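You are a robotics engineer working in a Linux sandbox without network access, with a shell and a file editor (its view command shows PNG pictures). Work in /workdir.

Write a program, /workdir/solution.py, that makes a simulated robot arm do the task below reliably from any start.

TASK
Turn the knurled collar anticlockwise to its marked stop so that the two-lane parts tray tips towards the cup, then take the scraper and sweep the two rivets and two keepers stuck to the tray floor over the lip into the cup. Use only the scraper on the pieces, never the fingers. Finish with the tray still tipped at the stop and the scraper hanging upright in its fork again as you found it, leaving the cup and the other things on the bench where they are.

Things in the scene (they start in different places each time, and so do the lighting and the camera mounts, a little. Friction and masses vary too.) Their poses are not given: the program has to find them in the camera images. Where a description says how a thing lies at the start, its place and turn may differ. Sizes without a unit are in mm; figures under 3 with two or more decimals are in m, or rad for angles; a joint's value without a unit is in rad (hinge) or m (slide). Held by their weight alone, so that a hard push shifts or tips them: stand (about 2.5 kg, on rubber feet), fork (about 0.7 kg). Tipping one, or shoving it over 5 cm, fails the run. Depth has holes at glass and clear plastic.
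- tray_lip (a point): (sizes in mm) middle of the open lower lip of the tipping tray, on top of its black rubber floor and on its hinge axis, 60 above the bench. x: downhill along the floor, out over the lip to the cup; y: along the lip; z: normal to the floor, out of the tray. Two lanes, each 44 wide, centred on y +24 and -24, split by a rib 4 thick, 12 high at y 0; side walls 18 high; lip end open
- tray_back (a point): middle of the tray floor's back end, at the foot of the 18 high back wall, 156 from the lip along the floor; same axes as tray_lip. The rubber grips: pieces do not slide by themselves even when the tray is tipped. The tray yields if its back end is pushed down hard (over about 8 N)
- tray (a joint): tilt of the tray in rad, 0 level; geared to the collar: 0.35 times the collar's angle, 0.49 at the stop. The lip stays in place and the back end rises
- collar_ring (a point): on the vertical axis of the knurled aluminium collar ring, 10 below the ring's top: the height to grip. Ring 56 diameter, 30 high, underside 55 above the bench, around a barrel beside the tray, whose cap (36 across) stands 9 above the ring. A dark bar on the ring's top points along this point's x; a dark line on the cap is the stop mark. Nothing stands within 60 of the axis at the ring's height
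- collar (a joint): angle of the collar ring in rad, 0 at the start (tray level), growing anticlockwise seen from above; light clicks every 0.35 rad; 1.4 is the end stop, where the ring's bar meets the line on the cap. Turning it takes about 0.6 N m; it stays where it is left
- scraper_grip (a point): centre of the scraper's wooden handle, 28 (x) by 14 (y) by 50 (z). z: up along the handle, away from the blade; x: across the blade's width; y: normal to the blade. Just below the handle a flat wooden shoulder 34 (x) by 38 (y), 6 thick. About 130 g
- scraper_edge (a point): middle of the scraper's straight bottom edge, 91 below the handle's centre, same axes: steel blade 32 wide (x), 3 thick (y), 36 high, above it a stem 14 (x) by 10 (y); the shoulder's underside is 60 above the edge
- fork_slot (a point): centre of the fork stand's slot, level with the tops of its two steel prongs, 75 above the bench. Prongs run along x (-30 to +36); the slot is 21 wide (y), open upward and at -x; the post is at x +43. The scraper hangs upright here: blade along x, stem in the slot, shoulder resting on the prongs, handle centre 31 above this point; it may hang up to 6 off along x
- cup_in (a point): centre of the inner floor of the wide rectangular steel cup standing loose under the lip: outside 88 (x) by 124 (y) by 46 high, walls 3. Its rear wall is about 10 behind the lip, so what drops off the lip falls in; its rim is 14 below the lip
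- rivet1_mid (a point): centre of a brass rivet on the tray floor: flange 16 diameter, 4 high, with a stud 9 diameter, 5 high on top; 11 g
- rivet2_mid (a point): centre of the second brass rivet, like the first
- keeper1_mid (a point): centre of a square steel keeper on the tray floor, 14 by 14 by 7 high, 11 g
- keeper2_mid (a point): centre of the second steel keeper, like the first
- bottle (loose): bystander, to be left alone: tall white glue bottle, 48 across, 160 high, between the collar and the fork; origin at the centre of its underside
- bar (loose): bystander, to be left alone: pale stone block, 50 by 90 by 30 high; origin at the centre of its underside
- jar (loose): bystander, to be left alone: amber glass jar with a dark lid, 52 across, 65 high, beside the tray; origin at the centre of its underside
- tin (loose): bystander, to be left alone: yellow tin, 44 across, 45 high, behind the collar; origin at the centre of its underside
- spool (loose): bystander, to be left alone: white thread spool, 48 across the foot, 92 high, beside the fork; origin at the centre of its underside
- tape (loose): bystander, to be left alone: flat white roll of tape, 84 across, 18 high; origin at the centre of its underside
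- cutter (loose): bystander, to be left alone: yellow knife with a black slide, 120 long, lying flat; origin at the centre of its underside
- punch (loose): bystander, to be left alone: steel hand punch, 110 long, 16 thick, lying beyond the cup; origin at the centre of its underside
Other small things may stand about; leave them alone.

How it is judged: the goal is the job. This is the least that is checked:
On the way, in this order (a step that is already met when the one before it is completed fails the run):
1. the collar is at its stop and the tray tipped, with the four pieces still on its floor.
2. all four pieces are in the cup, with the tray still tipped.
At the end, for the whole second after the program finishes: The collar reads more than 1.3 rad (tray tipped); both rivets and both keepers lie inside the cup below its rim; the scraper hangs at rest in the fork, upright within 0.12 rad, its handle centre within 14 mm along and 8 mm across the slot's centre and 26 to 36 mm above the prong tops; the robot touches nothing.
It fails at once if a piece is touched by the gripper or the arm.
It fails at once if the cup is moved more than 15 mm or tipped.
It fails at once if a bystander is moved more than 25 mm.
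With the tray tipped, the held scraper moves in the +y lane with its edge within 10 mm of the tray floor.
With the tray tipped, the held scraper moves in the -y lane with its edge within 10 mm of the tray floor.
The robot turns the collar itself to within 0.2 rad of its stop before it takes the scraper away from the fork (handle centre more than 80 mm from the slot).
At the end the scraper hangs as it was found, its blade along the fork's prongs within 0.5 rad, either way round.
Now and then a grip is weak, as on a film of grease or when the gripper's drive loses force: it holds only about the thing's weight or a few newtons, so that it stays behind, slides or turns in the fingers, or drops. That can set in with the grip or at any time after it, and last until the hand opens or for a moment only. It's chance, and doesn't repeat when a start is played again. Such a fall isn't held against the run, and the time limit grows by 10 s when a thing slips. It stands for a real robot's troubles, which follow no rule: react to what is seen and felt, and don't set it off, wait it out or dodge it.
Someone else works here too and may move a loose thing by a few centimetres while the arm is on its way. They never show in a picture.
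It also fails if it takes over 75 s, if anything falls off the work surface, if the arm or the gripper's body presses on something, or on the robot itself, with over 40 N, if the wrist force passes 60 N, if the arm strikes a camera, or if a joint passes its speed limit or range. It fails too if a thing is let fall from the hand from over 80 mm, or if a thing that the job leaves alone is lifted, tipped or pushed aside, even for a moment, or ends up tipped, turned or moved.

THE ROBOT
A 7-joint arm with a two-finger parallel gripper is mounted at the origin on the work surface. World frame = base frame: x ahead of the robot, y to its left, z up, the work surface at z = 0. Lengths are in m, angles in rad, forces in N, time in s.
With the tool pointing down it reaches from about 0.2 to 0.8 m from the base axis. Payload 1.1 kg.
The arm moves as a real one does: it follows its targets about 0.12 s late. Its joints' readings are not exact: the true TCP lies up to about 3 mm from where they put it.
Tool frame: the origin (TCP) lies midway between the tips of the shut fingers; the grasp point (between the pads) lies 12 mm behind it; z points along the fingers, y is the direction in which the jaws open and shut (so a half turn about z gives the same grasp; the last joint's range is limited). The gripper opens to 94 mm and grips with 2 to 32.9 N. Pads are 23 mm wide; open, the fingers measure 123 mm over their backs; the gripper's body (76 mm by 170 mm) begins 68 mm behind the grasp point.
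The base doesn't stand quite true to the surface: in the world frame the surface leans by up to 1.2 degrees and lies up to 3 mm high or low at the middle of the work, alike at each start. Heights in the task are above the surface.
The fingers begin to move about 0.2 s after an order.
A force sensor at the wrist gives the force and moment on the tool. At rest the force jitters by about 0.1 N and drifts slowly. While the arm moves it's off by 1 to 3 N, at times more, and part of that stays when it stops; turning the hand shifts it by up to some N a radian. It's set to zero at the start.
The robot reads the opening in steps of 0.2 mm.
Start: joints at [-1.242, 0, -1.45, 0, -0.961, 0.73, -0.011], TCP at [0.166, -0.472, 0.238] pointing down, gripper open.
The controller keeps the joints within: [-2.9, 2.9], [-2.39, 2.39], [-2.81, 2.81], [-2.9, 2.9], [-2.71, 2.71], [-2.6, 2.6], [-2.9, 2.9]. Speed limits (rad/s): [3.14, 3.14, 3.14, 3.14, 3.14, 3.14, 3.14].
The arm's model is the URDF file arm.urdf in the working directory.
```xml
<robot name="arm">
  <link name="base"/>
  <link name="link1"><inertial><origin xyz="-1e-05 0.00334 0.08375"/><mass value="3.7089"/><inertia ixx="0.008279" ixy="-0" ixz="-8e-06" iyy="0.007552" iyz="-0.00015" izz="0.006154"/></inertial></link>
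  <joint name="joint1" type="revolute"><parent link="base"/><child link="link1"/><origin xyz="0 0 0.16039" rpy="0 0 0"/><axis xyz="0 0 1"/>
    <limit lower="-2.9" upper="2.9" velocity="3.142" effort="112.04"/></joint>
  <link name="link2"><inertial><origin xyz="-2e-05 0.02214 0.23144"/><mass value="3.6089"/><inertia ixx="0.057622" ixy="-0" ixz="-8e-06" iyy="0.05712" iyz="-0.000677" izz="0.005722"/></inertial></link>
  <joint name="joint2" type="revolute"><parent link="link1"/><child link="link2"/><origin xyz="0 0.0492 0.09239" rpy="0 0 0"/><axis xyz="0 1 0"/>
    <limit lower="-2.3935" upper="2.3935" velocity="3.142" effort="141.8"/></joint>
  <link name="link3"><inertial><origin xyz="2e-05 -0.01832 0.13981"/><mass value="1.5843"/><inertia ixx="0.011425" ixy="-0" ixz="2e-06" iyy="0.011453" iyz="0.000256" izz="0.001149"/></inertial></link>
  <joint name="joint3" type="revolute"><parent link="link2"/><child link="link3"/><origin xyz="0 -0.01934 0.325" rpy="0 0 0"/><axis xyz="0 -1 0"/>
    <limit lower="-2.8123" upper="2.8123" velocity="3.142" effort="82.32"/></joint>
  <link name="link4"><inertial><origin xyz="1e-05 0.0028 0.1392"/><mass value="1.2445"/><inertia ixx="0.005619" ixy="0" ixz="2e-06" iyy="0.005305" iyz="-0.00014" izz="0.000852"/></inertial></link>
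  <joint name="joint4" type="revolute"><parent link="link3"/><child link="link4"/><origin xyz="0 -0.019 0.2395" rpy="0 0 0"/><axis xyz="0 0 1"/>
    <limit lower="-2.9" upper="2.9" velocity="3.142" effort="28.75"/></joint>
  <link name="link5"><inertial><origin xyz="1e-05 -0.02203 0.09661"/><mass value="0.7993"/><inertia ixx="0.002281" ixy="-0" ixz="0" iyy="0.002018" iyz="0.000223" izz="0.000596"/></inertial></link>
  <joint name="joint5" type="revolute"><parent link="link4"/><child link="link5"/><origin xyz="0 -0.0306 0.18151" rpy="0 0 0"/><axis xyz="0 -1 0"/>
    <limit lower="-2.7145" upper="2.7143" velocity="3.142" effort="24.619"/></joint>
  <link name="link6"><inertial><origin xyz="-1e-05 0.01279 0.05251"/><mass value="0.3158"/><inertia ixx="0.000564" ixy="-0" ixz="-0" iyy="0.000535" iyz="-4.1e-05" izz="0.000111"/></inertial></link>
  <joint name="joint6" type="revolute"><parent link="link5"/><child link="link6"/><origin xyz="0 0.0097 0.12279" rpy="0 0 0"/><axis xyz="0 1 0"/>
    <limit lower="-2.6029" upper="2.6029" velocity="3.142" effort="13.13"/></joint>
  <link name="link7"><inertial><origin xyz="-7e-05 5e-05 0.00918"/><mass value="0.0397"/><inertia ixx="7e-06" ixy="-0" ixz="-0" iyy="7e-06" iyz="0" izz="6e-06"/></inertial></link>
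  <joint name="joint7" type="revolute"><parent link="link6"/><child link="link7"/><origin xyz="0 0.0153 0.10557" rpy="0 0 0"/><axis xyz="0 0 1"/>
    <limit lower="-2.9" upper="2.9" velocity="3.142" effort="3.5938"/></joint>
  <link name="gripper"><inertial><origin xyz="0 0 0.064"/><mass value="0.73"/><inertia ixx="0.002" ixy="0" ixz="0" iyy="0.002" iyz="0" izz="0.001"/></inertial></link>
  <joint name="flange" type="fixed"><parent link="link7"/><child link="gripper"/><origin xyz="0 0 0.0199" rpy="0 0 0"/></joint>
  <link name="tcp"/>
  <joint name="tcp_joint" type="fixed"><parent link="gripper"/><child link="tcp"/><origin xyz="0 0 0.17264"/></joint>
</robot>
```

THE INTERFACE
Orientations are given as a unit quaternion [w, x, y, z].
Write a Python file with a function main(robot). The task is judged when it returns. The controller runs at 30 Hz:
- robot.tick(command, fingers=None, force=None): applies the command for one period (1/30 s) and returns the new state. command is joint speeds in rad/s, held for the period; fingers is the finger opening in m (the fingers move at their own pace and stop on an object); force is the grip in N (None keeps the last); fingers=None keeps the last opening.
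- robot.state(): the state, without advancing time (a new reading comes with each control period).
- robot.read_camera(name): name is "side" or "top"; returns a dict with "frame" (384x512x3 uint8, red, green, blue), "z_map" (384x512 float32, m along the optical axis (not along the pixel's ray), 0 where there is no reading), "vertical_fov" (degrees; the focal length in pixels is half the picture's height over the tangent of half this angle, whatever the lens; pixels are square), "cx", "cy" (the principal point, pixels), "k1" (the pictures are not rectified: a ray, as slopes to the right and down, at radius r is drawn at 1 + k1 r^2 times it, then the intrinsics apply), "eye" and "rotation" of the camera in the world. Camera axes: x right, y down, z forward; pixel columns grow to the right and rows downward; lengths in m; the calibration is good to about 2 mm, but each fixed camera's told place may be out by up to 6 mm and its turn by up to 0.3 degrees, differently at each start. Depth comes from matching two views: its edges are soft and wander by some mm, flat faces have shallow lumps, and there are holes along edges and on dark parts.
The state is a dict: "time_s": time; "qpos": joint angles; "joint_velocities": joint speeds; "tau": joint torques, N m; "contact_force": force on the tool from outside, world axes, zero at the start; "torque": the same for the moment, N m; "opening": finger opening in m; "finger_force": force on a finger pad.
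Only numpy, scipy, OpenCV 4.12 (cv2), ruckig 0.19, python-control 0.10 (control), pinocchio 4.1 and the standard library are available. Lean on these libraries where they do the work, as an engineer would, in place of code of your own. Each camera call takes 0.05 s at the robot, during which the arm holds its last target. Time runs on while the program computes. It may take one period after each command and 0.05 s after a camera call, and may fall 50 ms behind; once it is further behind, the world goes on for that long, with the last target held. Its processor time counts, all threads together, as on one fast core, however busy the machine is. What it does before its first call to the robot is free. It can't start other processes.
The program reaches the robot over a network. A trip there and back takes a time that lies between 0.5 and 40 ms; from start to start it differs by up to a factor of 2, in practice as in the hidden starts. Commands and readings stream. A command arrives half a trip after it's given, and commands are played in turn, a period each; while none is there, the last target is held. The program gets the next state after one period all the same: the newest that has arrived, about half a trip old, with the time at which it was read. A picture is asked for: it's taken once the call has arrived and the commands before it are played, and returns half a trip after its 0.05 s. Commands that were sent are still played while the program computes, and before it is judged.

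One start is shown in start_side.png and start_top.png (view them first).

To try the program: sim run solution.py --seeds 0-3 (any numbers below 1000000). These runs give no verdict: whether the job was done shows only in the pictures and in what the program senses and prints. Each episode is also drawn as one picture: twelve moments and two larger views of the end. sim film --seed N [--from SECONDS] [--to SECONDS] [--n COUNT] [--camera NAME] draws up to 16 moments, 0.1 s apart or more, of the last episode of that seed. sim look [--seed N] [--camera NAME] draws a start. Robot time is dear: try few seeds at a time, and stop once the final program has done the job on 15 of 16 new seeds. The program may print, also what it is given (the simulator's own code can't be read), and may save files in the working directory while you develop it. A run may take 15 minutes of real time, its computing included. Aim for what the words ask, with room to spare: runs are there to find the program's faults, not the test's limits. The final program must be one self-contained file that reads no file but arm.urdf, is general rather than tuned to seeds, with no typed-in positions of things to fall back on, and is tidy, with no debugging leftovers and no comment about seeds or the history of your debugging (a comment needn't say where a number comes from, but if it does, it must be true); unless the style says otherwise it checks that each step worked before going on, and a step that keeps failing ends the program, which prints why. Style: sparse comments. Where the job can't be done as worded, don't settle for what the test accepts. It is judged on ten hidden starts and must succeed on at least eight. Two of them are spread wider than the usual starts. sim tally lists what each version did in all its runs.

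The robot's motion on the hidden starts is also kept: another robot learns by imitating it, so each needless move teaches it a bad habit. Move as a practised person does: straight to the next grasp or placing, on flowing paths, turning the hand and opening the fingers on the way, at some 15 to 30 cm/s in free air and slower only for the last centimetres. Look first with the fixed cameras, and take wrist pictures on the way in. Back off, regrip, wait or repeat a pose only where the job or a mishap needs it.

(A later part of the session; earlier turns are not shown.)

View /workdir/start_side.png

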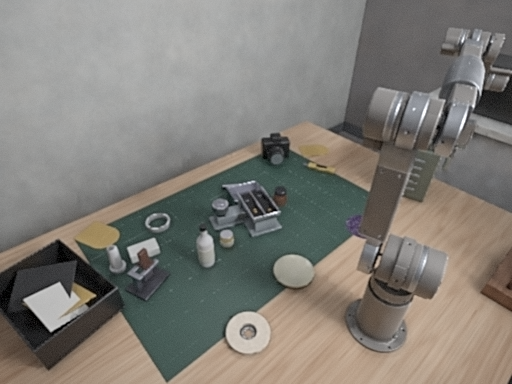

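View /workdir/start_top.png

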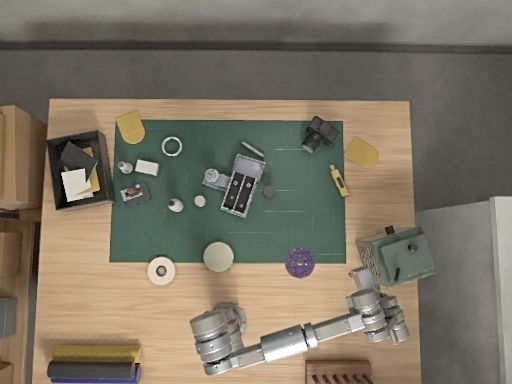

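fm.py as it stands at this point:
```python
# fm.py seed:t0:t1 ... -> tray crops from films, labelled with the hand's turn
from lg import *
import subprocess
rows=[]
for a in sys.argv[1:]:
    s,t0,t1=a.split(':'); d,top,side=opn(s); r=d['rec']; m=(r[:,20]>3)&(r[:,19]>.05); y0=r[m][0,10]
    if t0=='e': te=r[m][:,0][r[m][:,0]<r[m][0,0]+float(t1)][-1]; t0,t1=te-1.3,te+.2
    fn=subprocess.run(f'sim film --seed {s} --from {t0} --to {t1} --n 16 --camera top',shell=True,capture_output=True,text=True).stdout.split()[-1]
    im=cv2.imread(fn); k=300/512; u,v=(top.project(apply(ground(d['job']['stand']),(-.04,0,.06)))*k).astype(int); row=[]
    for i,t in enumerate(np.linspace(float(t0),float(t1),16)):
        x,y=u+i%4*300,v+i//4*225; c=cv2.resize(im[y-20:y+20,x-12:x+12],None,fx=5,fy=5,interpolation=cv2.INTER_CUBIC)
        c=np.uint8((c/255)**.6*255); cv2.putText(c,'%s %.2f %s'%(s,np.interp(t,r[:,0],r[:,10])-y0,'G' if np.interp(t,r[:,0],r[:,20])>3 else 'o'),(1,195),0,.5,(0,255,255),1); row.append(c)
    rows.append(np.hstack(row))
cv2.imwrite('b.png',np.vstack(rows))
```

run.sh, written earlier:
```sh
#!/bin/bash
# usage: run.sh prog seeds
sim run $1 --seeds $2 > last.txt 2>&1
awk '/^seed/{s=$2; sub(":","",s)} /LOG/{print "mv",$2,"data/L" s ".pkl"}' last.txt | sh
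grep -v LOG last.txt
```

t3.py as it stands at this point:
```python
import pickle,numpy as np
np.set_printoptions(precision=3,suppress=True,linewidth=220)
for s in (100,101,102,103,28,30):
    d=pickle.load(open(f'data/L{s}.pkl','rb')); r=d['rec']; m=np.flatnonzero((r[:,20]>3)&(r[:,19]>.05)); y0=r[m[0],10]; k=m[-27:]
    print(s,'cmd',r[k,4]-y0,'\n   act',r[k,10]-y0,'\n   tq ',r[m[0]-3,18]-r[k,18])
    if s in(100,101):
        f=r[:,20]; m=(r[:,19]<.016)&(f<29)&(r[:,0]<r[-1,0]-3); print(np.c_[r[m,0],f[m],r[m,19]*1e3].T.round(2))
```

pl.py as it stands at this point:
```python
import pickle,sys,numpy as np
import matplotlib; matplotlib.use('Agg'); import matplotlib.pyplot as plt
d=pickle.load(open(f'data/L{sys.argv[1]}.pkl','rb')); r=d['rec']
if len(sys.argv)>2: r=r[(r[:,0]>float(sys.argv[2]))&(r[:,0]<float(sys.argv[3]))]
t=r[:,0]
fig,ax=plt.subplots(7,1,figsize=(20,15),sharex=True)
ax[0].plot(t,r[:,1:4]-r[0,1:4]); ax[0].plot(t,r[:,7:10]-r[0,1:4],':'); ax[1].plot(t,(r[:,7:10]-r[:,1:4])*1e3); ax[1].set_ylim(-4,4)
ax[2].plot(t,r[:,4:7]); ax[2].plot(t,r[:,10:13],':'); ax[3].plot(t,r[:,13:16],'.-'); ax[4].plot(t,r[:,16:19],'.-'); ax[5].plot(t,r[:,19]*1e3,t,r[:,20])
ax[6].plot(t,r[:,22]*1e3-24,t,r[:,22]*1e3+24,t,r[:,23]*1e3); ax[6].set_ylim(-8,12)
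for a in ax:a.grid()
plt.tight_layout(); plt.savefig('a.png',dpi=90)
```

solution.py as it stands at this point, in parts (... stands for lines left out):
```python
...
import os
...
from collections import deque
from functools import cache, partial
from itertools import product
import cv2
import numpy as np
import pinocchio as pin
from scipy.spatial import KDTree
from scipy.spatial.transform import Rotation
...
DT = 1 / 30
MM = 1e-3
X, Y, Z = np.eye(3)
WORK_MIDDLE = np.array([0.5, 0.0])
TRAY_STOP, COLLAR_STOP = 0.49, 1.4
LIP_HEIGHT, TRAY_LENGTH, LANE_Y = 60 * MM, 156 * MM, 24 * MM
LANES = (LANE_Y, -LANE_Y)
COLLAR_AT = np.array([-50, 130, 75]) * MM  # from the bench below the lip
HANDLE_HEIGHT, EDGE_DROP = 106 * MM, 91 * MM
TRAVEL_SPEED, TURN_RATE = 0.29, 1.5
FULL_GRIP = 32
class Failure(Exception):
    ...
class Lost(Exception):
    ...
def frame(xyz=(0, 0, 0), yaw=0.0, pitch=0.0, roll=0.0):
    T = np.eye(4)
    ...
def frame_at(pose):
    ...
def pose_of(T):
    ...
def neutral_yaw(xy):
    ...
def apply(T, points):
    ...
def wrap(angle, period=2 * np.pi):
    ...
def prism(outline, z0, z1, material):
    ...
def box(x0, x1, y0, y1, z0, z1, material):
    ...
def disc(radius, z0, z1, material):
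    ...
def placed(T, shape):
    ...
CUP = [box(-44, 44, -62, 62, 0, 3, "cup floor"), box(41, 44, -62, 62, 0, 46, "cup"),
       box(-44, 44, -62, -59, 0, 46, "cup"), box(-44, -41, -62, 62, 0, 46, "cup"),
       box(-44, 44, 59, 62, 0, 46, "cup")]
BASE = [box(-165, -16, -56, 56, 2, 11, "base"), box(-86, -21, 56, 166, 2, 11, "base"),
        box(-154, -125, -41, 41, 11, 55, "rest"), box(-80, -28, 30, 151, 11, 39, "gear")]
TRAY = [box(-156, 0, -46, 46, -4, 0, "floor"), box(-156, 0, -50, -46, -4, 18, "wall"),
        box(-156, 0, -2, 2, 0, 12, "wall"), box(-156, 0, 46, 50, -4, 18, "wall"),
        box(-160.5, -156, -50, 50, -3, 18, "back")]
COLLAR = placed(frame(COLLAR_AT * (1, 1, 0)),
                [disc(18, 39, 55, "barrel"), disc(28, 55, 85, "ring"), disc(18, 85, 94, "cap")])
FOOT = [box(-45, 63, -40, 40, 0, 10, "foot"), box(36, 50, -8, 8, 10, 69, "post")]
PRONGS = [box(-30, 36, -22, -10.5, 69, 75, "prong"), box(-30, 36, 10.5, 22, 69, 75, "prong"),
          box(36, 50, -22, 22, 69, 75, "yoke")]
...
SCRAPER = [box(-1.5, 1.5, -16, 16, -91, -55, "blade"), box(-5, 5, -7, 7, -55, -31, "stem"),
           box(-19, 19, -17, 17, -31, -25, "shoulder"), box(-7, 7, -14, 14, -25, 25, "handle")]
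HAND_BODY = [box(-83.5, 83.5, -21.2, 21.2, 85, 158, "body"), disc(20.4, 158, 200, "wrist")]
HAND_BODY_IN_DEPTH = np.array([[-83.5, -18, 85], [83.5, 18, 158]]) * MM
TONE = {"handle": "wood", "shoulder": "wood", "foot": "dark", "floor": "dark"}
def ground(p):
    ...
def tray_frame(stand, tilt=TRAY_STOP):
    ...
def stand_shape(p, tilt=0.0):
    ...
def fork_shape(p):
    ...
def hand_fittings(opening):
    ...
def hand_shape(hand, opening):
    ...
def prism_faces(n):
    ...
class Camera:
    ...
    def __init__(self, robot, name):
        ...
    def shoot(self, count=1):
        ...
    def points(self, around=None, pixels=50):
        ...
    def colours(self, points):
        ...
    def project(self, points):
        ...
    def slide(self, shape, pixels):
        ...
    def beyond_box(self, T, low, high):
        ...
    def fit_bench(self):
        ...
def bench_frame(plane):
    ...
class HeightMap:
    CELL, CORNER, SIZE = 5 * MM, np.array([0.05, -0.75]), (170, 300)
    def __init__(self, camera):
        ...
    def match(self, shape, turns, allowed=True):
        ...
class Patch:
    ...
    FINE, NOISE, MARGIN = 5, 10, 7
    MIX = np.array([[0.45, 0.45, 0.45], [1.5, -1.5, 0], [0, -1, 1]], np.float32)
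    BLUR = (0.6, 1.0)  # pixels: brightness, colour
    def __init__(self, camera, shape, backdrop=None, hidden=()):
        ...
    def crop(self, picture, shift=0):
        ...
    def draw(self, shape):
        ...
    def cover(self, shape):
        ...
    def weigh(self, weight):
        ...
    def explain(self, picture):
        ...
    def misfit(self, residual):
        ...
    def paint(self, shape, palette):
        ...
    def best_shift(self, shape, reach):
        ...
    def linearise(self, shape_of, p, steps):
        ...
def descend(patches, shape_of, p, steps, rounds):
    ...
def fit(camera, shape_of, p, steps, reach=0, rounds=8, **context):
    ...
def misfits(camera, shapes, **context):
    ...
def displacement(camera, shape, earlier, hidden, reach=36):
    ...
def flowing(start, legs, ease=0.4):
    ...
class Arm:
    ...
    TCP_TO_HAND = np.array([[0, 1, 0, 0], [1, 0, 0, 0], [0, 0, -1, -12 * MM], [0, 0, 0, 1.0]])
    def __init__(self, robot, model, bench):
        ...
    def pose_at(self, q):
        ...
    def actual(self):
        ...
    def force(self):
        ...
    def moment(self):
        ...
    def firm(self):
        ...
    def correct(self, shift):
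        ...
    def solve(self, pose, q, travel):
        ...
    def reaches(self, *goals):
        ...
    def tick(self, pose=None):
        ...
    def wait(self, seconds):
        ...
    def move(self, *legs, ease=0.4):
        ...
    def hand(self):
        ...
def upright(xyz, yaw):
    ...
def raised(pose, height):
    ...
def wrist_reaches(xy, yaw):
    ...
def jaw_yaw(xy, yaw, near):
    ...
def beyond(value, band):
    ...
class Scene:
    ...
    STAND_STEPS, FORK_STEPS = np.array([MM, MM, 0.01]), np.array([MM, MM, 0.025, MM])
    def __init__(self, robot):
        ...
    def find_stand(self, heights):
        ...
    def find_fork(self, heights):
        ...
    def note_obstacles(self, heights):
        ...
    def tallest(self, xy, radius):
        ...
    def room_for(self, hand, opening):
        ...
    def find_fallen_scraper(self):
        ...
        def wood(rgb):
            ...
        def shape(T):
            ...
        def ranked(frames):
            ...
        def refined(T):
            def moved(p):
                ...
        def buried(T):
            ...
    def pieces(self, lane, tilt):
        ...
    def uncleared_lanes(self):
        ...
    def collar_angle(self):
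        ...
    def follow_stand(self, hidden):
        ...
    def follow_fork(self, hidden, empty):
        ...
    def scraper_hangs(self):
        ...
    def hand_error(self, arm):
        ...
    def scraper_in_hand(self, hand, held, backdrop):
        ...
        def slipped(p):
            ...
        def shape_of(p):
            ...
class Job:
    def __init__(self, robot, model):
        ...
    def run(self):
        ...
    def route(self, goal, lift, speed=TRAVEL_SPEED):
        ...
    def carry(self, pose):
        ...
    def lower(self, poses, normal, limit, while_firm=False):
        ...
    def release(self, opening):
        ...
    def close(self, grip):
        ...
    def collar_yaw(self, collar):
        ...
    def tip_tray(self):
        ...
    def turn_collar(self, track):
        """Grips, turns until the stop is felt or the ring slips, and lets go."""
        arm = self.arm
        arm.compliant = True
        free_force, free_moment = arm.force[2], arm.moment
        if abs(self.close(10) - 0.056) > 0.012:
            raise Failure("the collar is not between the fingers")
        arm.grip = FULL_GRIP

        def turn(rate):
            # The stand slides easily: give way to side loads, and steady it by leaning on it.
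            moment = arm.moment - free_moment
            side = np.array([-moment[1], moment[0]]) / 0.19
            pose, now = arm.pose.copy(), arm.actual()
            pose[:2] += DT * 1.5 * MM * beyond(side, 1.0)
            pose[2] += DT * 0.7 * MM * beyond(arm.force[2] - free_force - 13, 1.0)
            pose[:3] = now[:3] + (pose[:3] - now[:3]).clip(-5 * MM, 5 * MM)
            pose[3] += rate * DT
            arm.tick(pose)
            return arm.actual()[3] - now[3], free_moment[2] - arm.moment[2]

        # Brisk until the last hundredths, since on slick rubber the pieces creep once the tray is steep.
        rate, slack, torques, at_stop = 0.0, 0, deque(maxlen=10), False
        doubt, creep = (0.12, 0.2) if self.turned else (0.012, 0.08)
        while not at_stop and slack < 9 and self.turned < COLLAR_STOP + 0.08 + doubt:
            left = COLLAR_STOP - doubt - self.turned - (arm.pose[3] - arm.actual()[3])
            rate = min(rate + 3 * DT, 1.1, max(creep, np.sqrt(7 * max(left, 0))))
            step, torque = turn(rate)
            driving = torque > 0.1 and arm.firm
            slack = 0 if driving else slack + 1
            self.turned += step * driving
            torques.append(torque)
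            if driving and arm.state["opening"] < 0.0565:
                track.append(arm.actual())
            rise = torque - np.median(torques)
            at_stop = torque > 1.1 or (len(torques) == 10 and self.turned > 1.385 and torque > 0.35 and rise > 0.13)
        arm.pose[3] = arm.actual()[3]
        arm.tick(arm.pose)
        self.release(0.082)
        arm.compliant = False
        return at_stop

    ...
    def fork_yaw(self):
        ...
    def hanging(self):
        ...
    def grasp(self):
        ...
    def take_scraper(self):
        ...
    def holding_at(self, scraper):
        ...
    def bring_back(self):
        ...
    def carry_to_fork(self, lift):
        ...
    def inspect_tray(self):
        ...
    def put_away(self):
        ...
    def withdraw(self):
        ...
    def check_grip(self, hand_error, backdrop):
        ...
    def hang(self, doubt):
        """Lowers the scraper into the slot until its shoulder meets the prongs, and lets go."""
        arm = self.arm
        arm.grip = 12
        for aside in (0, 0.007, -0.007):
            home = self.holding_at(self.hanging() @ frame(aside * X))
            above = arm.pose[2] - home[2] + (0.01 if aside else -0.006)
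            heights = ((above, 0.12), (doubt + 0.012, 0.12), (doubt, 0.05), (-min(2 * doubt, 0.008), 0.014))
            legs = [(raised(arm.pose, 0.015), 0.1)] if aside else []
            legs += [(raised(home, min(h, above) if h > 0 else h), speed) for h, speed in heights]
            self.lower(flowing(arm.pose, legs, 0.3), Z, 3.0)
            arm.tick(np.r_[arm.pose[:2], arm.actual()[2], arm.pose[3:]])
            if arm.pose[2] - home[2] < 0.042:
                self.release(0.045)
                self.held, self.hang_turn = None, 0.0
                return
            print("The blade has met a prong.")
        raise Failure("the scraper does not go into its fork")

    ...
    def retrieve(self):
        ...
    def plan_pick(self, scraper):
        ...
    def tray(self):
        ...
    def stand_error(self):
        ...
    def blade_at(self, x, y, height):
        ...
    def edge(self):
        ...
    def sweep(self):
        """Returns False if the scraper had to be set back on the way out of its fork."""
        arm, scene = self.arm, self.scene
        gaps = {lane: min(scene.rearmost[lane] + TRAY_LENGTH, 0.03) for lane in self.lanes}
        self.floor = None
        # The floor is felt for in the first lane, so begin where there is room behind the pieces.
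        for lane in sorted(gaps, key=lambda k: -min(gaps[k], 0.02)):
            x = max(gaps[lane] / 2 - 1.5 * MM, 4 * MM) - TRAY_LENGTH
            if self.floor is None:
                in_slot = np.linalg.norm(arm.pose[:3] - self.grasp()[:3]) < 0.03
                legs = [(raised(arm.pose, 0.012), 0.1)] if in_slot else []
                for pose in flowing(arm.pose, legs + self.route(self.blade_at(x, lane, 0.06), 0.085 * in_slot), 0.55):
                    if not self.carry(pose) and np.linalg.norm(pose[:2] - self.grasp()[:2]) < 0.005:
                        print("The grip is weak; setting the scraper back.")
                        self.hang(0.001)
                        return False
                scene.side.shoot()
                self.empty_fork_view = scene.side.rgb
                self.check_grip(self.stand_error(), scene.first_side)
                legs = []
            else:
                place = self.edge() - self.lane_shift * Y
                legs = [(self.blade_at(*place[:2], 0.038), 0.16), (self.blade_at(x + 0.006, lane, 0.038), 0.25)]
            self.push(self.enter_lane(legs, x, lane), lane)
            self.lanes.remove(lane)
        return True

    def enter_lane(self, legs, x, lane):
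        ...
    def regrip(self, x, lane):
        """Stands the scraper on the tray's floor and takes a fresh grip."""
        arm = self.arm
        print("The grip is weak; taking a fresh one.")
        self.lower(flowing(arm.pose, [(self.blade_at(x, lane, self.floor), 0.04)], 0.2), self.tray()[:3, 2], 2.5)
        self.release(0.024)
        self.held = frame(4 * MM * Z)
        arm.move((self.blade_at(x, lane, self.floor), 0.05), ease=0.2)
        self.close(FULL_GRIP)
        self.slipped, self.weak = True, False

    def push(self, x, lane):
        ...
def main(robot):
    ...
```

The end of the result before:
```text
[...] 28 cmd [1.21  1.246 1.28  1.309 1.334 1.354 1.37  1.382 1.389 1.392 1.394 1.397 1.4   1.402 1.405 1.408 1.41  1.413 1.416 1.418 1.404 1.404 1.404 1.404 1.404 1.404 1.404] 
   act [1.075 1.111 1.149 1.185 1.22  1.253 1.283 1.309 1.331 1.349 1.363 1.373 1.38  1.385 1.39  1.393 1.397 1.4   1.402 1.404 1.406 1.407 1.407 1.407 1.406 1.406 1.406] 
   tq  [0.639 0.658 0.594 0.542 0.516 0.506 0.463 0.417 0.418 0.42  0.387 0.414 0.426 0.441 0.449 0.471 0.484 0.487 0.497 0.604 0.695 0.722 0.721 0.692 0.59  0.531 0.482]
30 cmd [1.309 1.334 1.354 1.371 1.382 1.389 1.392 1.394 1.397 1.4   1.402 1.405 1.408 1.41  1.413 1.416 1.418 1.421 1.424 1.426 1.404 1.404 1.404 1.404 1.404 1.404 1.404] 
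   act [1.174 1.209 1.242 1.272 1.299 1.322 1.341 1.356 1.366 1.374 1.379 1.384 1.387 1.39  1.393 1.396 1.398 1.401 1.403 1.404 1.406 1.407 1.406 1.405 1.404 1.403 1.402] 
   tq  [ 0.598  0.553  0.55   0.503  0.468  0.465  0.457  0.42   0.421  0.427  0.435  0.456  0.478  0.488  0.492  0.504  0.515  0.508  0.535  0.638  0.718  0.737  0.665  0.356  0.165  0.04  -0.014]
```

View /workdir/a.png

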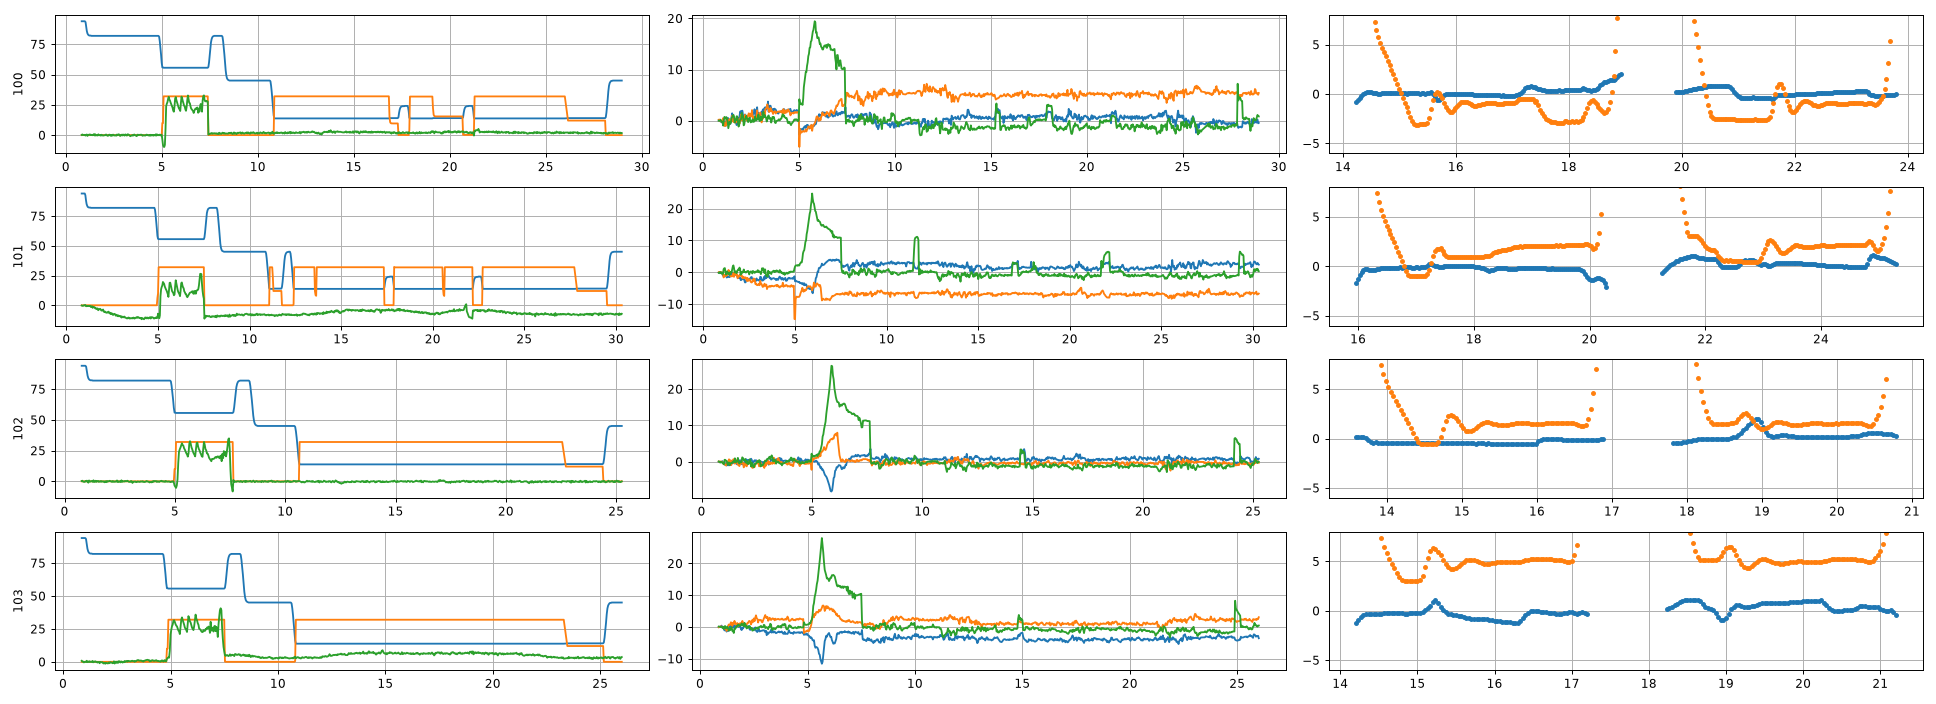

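```bash
cd /workdir && python - <<'E'
s=open('job.py').read()
s=s.replace("(0.12, 0.2) if self.turned else (0.012, 0.08)","(0.12, 0.2) if self.turned else (-0.004, 0.12)")
s=s.replace("rate = min(rate + 3 * DT, 1.1, max(creep, np.sqrt(7 * max(left, 0))))","rate = min(rate + 3 * DT, 1.4, max(creep, np.sqrt(10 * max(left, 0))))")
s=s.replace("self.turned < COLLAR_STOP + 0.08 + doubt","self.turned < COLLAR_STOP + 0.1 + doubt")
open('job.py','w').write(s)
E
cat core.py armx.py job.py logx.py dev.py > exp.py; (./run.sh exp.py 100; ./run.sh exp.py 102; ./run.sh exp.py 28;./run.sh exp.py 30) | grep -v drawn; python fm.py 100:e:4 102:e:4 28:e:4 30:e:4; sed -i 's/(100,101,102,103,28,30)/(100,102,28,30)/; s/if s in(100,101)/if 0/' t3.py; python t3.py
```

View /workdir/b.png

```text
seed 100: ran (32.81 s, 0.57 s of it while the program computed)
  peaks (forces smoothed over 0.04 s; joint_speed as a share of its limit): {'wrist_N': 19.12, 'joint_speed': 0.45}
  printed:
    The pieces have slid off the tray by themselves; sweeping both lanes all the same.
    The grip is weak; setting the scraper back.
    The grip is weak; setting the scraper back.
    The blade has met a prong.
    Done: the tray is tipped and clear, and the scraper hangs in its fork.
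1 run
seed 102: ran (25.84 s, 0.47 s of it while the program computed)
  peaks (forces smoothed over 0.04 s; joint_speed as a share of its limit): {'wrist_N': 28.98, 'joint_speed': 0.45}
  printed:
    The pieces have slid off the tray by themselves; sweeping both lanes all the same.
    Done: the tray is tipped and clear, and the scraper hangs in its fork.
1 run
seed 28: ran (27.42 s, 0.49 s of it while the program computed)
  peaks (forces smoothed over 0.04 s; joint_speed as a share of its limit): {'wrist_N': 22.58, 'joint_speed': 0.45}
  printed:
    Done: the tray is tipped and clear, and the scraper hangs in its fork.
1 run
seed 30: ran (28.09 s, 0.47 s of it while the program computed)
  peaks (forces smoothed over 0.04 s; joint_speed as a share of its limit): {'wrist_N': 18.59, 'joint_speed': 0.45}
  printed:
    Done: the tray is tipped and clear, and the scraper hangs in its fork.
1 run
100 cmd [0.957 1.003 1.05  1.097 1.143 1.19  1.237 1.28  1.317 1.348 1.373 1.392 1.404 1.408 1.412 1.416 1.42  1.424 1.428 1.432 1.409 1.409 1.409 1.409 1.409 1.409 1.409] 
   act [0.775 0.822 0.869 0.916 0.963 1.01  1.056 1.101 1.148 1.194 1.236 1.275 1.309 1.338 1.36  1.377 1.389 1.398 1.405 1.409 1.412 1.414 1.416 1.416 1.416 1.415 1.414] 
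   tq  [0.617 0.566 0.526 0.488 0.428 0.411 0.566 0.666 0.57  0.517 0.485 0.468 0.423 0.402 0.373 0.398 0.417 0.441 0.498 0.711 0.889 0.969 0.341 0.23  0.123 0.085 0.037]
102 cmd [1.05  1.096 1.143 1.19  1.236 1.28  1.317 1.348 1.373 1.392 1.404 1.408 1.412 1.416 1.42  1.424 1.428 1.432 1.436 1.44  1.407 1.407 1.407 1.407 1.407 1.407 1.407] 
   act [0.861 0.907 0.954 1.    1.046 1.091 1.137 1.182 1.225 1.263 1.297 1.326 1.348 1.365 1.377 1.386 1.393 1.399 1.404 1.407 1.41  1.411 1.41  1.409 1.406 1.405 1.403] 
   tq  [ 0.507  0.475  0.437  0.398  0.512  0.654  0.583  0.509  0.481  0.434  0.401  0.371  0.349  0.343  0.363  0.388  0.391  0.419  0.466  0.637  0.811  0.826  0.629  0.087 -0.06  -0.156 -0.165]
28 cmd [0.91  0.956 1.003 1.05  1.096 1.143 1.19  1.236 1.28  1.317 1.348 1.373 1.392 1.403 1.407 1.411 1.415 1.419 1.423 1.427 1.404 1.404 1.404 1.404 1.404 1.404 1.404] 
   act [0.739 0.786 0.833 0.88  0.927 0.974 1.021 1.066 1.112 1.159 1.204 1.246 1.283 1.316 1.343 1.364 1.379 1.39  1.398 1.404 1.408 1.409 1.409 1.408 1.408 1.407 1.407] 
   tq  [0.696 0.614 0.525 0.518 0.481 0.439 0.438 0.617 0.672 0.58  0.527 0.498 0.451 0.43  0.416 0.379 0.422 0.436 0.487 0.602 0.778 0.825 0.817 0.653 0.506 0.413 0.323]
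30 cmd [1.05  1.097 1.144 1.19  1.237 1.28  1.317 1.349 1.374 1.392 1.404 1.408 1.412 1.416 1.42  1.424 1.428 1.432 1.436 1.44  1.406 1.406 1.406 1.406 1.406 1.406 1.406] 
   act [0.864 0.911 0.957 1.004 1.049 1.094 1.14  1.186 1.228 1.266 1.299 1.327 1.349 1.365 1.377 1.386 1.392 1.398 1.403 1.406 1.409 1.41  1.409 1.407 1.404 1.402 1.401] 
   tq  [ 0.571  0.522  0.5    0.463  0.597  0.757  0.651  0.585  0.552  0.524  0.479  0.447  0.433  0.416  0.481  0.473  0.472  0.504  0.523  0.676  0.833  0.864  0.629  0.227  0.054 -0.04  -0.111]
```

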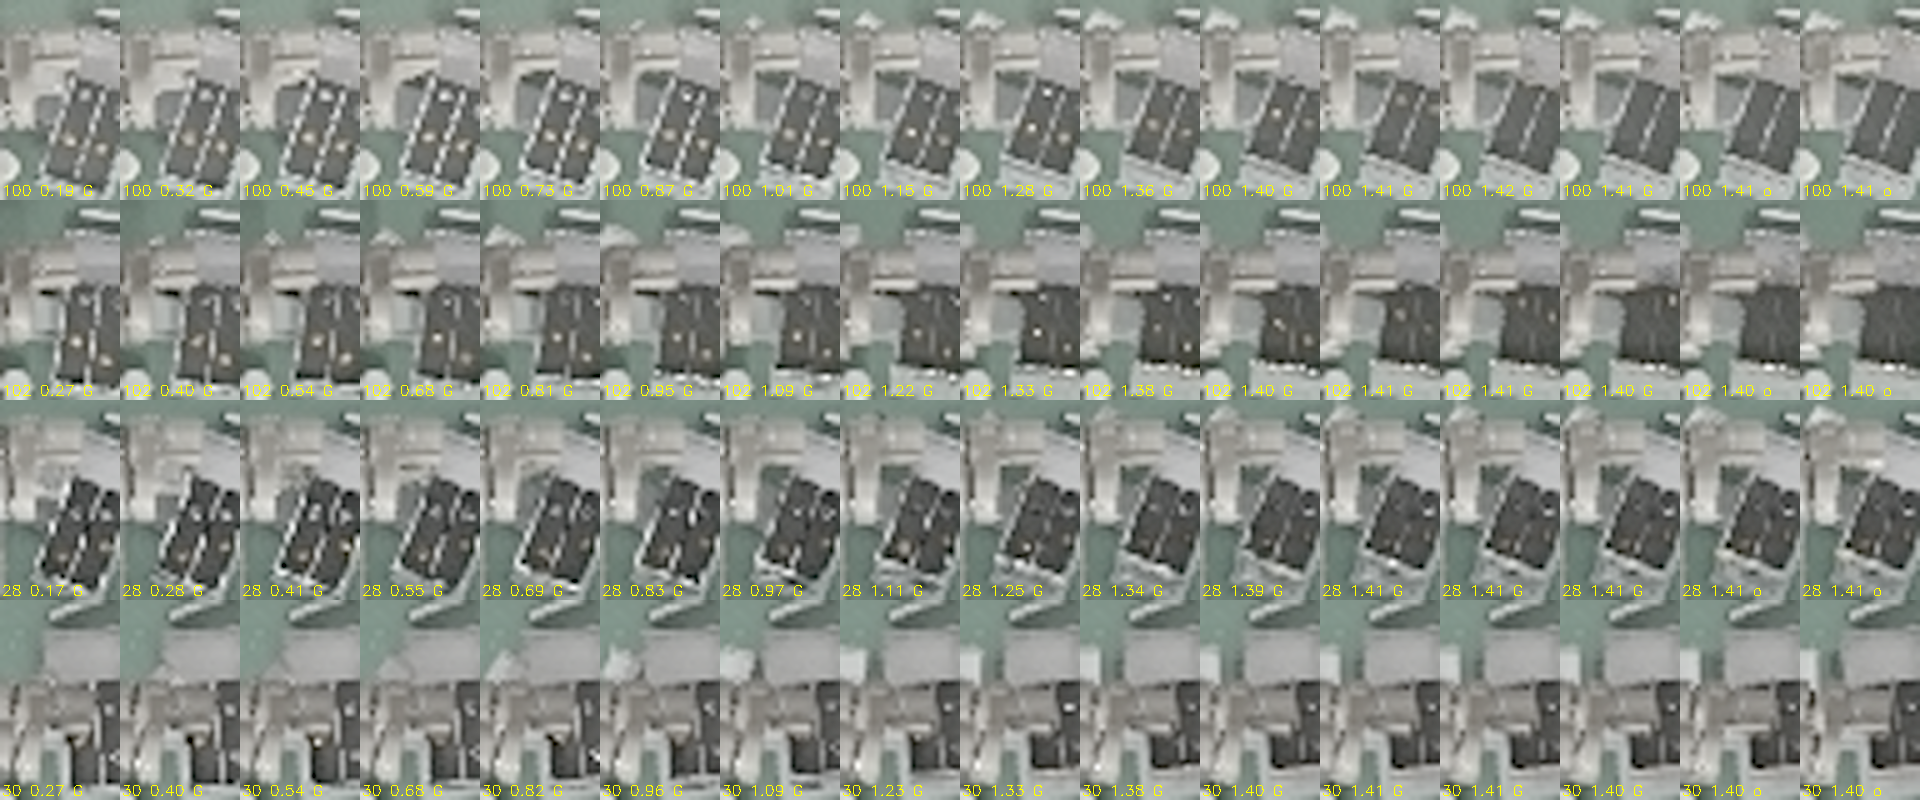

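```bash
cd /workdir && cat > t4.py <<'E'
import pickle,sys,numpy as np
import matplotlib; matplotlib.use('Agg'); import matplotlib.pyplot as plt
r=pickle.load(open(f'data/L{sys.argv[1]}.pkl','rb'))['rec']; t=r[:,0]; m=(t>float(sys.argv[2]))&(t<float(sys.argv[3])); r=r[m]; t=t[m]
fig,a=plt.subplots(3,1,figsize=(14,8),sharex=True)
a[0].plot(t,r[:,9]*1e3,t,r[:,3]*1e3); a[1].plot(t,r[:,19]*1e3,t,r[:,20]); a[2].plot(t,r[:,13:16])
for x in a: x.grid()
plt.tight_layout(); plt.savefig('a.png',dpi=80)
E
python t4.py 100 9.5 20
```

View /workdir/a.png

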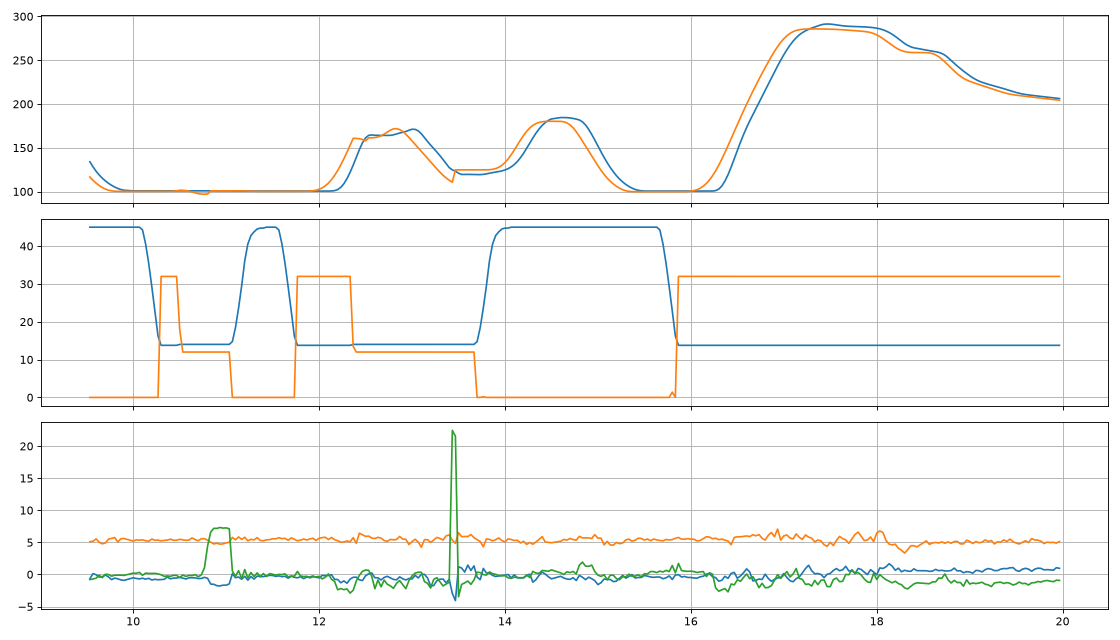

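```bash
cd /workdir && python - <<'E'
s=open('job.py').read()
i=s.index("        arm.grip = 12\n"); j=s.index("""        raise Failure("the scraper does not go into its fork")""")
s=s[:i]+"""        arm.grip, step = 12, 0.0
        for side in (0, 1, -1):
            home = self.holding_at(self.hanging() @ frame(side * step * X))
            above, speed = arm.pose[2] - home[2] + (0.01 if side else -0.006), 0.07 if self.weak else 0.12
            heights = ((above, speed), (doubt + 0.012, speed), (doubt, 0.05), (-min(2 * doubt, 0.008), 0.014))
            legs = [(raised(arm.pose, 0.015), 0.06)] if side else []
            legs += [(raised(home, min(h, above) if h > 0 else h), speed) for h, speed in heights]
            self.lower(flowing(arm.pose, legs, 0.3), Z, 3.5)
            arm.tick(np.r_[arm.pose[:2], arm.actual()[2], arm.pose[3:]])
            height = arm.pose[2] - home[2]
            # On a prong, the edge stops it 60 mm high and the stem 24 mm; a slip in the fingers also does.
            if height < (0.042 if self.weak else 0.016):
                self.release(0.045)
                self.held, self.hang_turn = None, 0.0
                return
            print("The scraper has met a prong.")
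            step = step or (0.007 if height > 0.042 else 0.004)
            arm.wait(0.25)
"""+s[j:]
s=s.replace("""                        self.hang(0.001)
""","""                        arm.wait(0.25)  # the arm's braking would be felt as a touch
                        self.hang(0.001)
""")
s=s.replace("self.tray()[:3, 2], 2.5)","self.tray()[:3, 2], 3.5)")
open('job.py','w').write(s)
E
grep -n "self.weak" job.py
```

```text
221:        self.lanes, self.held, self.slipped, self.weak = list(LANES), None, False, False
270:        self.weak |= not self.arm.firm
430:            self.slipped = self.weak = False
441:        hurried = self.weak
473:        self.hang(0.008 if self.slipped or self.weak else 0.003)
495:            above, speed = arm.pose[2] - home[2] + (0.01 if side else -0.006), 0.07 if self.weak else 0.12
503:            if height < (0.042 if self.weak else 0.016):
628:            if self.weak:
662:        self.slipped, self.weak = True, False
```

```bash
cd /workdir && sed -i 's/if height < (0.042 if self.weak else 0.016):/if height < (0.042 if self.weak or side < 0 else 0.016):/' job.py && cat core.py armx.py job.py > solution.py && cp solution.py sol0.py && python fake.py sol0 && sim run solution.py --seeds 200-203
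```

```text
0 24.866666666666667 [-1.24 -0.09 -1.57 -0.07 -1.31  0.57 -1.73] [ 0.49  0.77 -0.57  0.05 -0.69  1.13  0.04  1.05] [-101.  -93.] 0.158
6 25.233333333333334 [-1.24 -0.11 -1.58 -0.16 -1.39  0.35 -1.94] [ 0.7   0.84 -0.46  0.06 -0.73  1.25 -0.01  1.05] [ -99. -142.] 0.162
11 26.2 [-1.24 -0.08 -1.55 -0.   -1.5   0.37 -1.59] [ 0.85  0.96 -0.27  0.13 -0.72  1.38  0.2   1.05] [ -90. -104.] 0.104
seed 200: ran (27.09 s, 0.5 s of it while the program computed)
  peaks (forces smoothed over 0.04 s; joint_speed as a share of its limit): {'wrist_N': 22.21, 'joint_speed': 0.45}
  printed:
    The pieces have slid off the tray by themselves; sweeping both lanes all the same.
    Done: the tray is tipped and clear, and the scraper hangs in its fork.
seed 201: ran (27.91 s, 0.53 s of it while the program computed)
  peaks (forces smoothed over 0.04 s; joint_speed as a share of its limit): {'wrist_N': 24.16, 'joint_speed': 0.45}
  printed:
    The pieces have slid off the tray by themselves; sweeping both lanes all the same.
    Done: the tray is tipped and clear, and the scraper hangs in its fork.
seed 202: ran (28.3 s, 0.44 s of it while the program computed)
  peaks (forces smoothed over 0.04 s; joint_speed as a share of its limit): {'wrist_N': 24.93, 'joint_speed': 0.45}
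  printed:
    The pieces have slid off the tray by themselves; sweeping both lanes all the same.
    Done: the tray is tipped and clear, and the scraper hangs in its fork.
seed 203: ran (25.67 s, 0.5 s of it while the program computed)
  peaks (forces smoothed over 0.04 s; joint_speed as a share of its limit): {'wrist_N': 20.36, 'joint_speed': 0.45}
  printed:
    The pieces have slid off the tray by themselves; sweeping both lanes all the same.
    Done: the tray is tipped and clear, and the scraper hangs in its fork.
seed 200 drawn, picture: /workdir/pics/film_103_200.png
seed 201 drawn, picture: /workdir/pics/film_103_201.png
seed 202 drawn, picture: /workdir/pics/film_103_202.png
seed 203 drawn, picture: /workdir/pics/film_103_203.png
4 run
```

```bash
cd /workdir && cat > ends.py <<'E'
import cv2,sys,glob,os,numpy as np
rows=[]
for s in sys.argv[1:]:
    im=cv2.imread(max(glob.glob(f'pics/film_*_{s}.png'),key=os.path.getmtime))
    top=cv2.resize(im[825:975,140:390],None,fx=2.6,fy=2.6,interpolation=cv2.INTER_CUBIC)
    side=cv2.resize(im[860:1040,700:1000],(650,390),interpolation=cv2.INTER_CUBIC)
    first=cv2.resize(im[92:182,50:200],(650,390),interpolation=cv2.INTER_CUBIC)
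    r=np.uint8((np.hstack([first,side,top])/255)**.8*255); cv2.putText(r,s,(5,28),0,1,(0,255,255),2); rows.append(r)
cv2.imwrite('b.png',np.vstack(rows))
E
python ends.py 200 201 202 203
```

View /workdir/b.png

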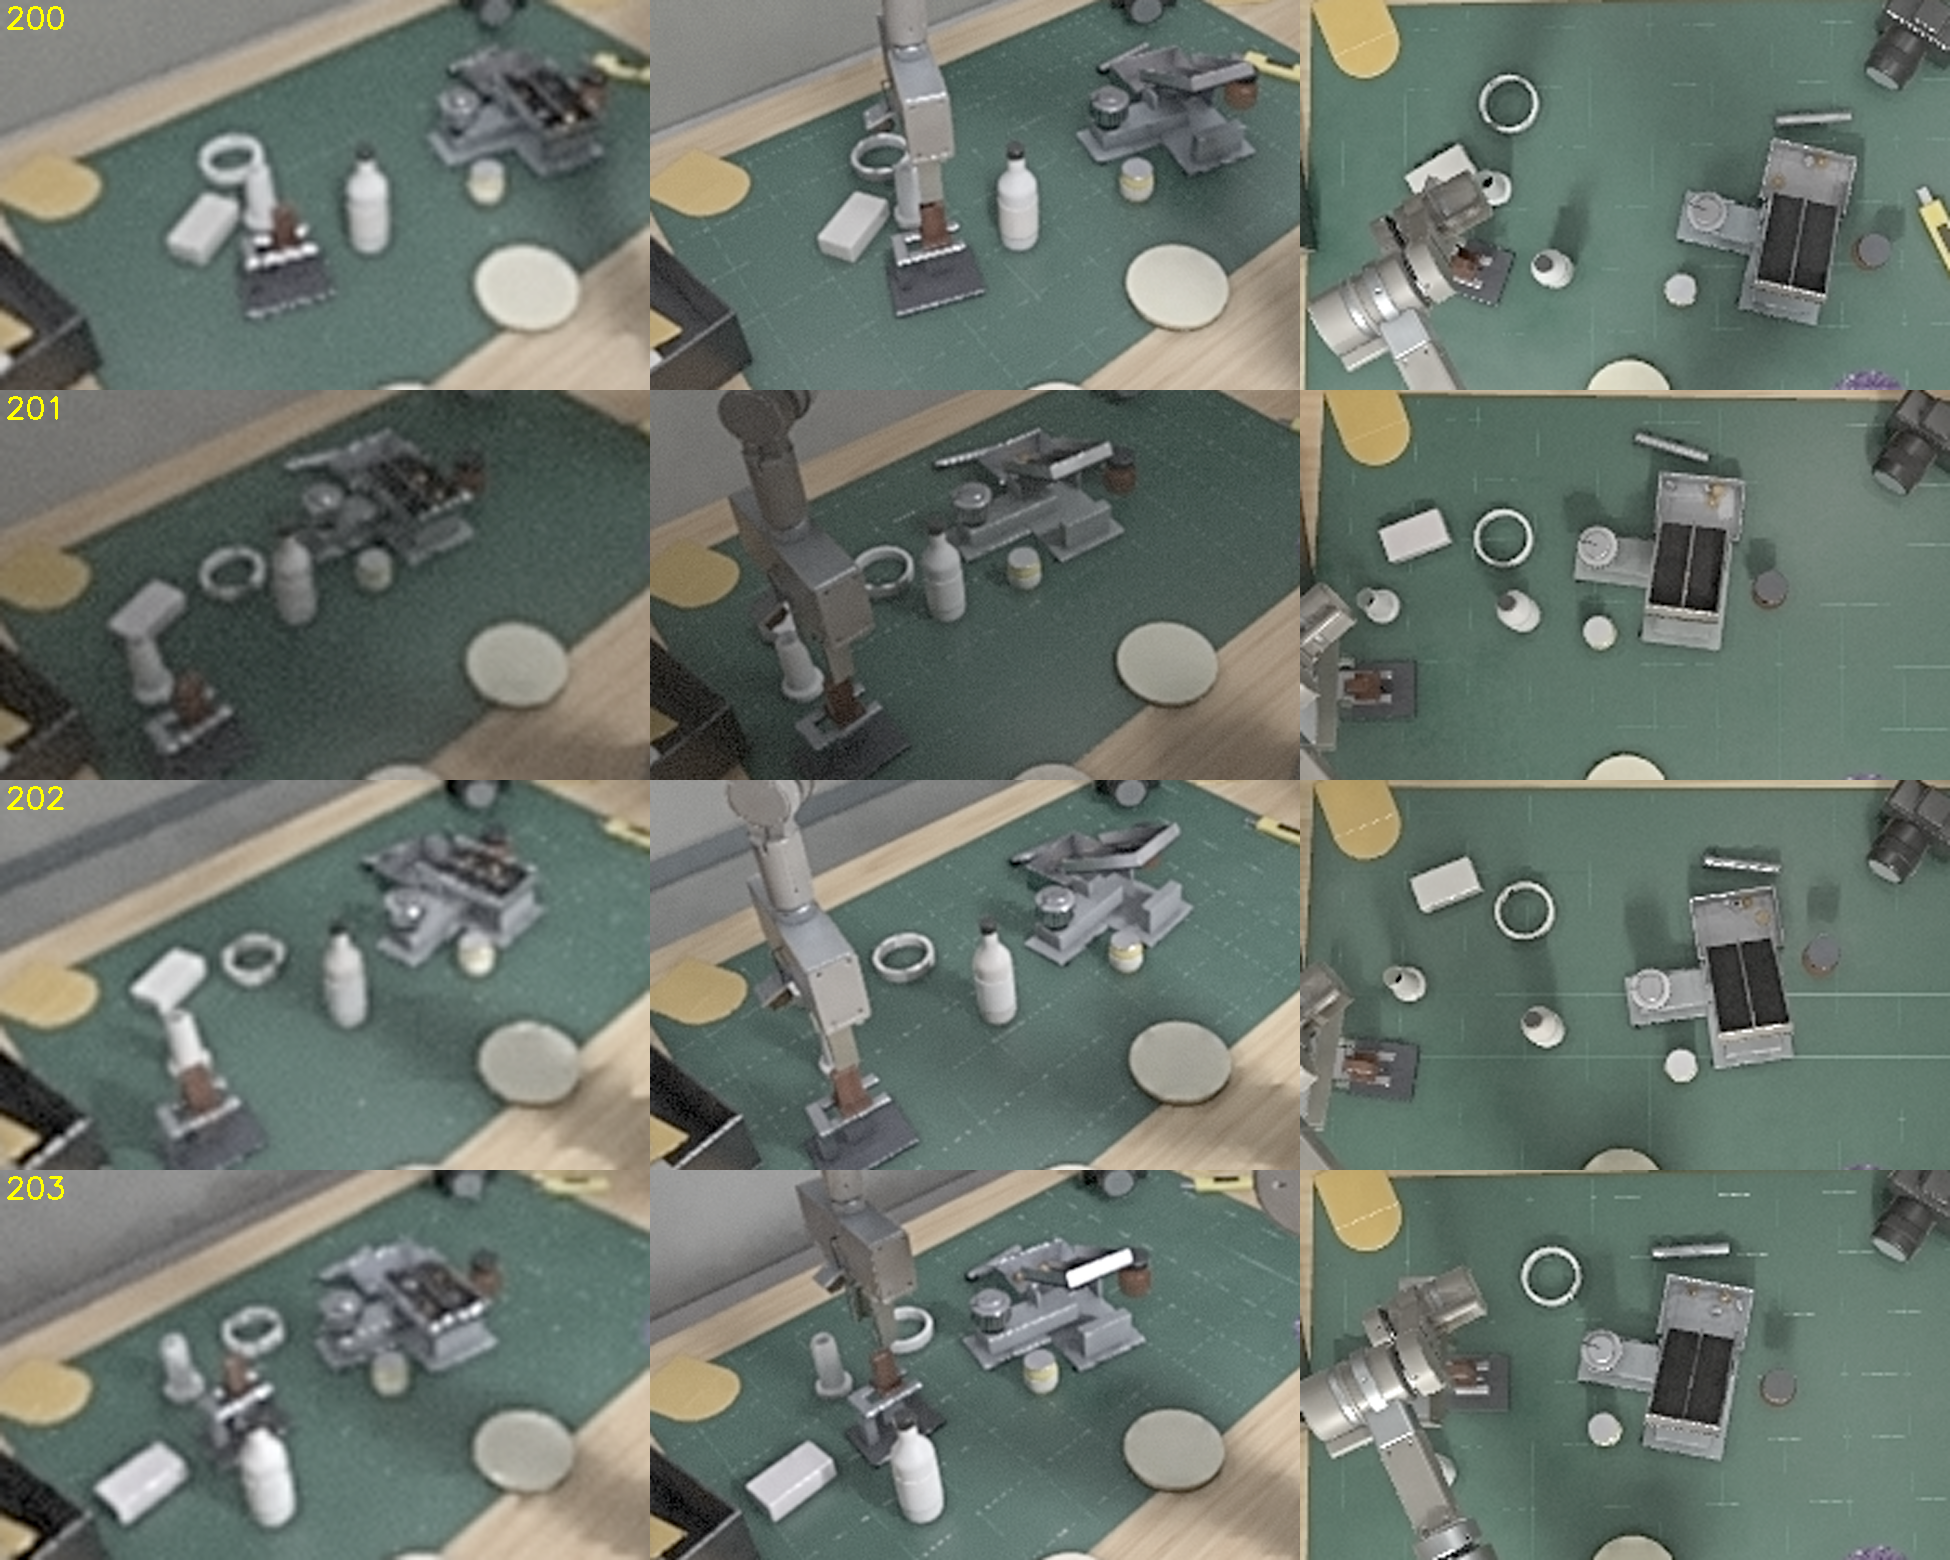

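```bash
cd /workdir && (cat core.py armx.py; sed 's/rate = min(rate + 3 \* DT, 1.4, max(creep, np.sqrt(10 \* max(left, 0))))/rate = min(rate + DT, max(0.07, min(0.6, 1.2 * (1.0 - self.turned))))/' job.py; cat logx.py; cat <<'E'

def _run(s):
    s.tip_tray(); s.arm.wait(.5); s.arm.move(*s.route(raised(s.grasp(),.08),.07)); print('lanes with pieces',s.inspect_tray())
Job.run=_run
E
cat dev.py) > exp.py; ./run.sh exp.py 200-203 | grep -v drawn; python - <<'E'
import pickle,numpy as np
for s in range(200,204):
    r=pickle.load(open(f'/workdir/data/L{s}.pkl','rb'))['rec']; m=(r[:,20]>3)&(r[:,19]>.05); y=r[m,10]-r[m,10][0]; t=r[m,0]
    print(f'{s}:{np.interp(1.0,y,t):.1f}:{t[-1]+.5:.1f}',end=' ')
E
```

```text
seed 200: ran (18.13 s, 0.51 s of it while the program computed)
  peaks (forces smoothed over 0.04 s; joint_speed as a share of its limit): {'wrist_N': 23.35, 'joint_speed': 0.21}
  printed:
    lanes with pieces []
    Done: the tray is tipped and clear, and the scraper hangs in its fork.
seed 201: ran (19.12 s, 0.57 s of it while the program computed)
  peaks (forces smoothed over 0.04 s; joint_speed as a share of its limit): {'wrist_N': 24.38, 'joint_speed': 0.21}
  printed:
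    lanes with pieces []
    Done: the tray is tipped and clear, and the scraper hangs in its fork.
seed 202: ran (18.75 s, 0.46 s of it while the program computed)
  peaks (forces smoothed over 0.04 s; joint_speed as a share of its limit): {'wrist_N': 23.75, 'joint_speed': 0.22}
  printed:
    lanes with pieces []
    Done: the tray is tipped and clear, and the scraper hangs in its fork.
seed 203: ran (18.04 s, 0.49 s of it while the program computed)
  peaks (forces smoothed over 0.04 s; joint_speed as a share of its limit): {'wrist_N': 20.34, 'joint_speed': 0.22}
  printed:
    lanes with pieces []
    Done: the tray is tipped and clear, and the scraper hangs in its fork.
4 run
200:8.1:14.7 201:8.8:15.6 202:8.2:15.1 203:8.6:15.2
```

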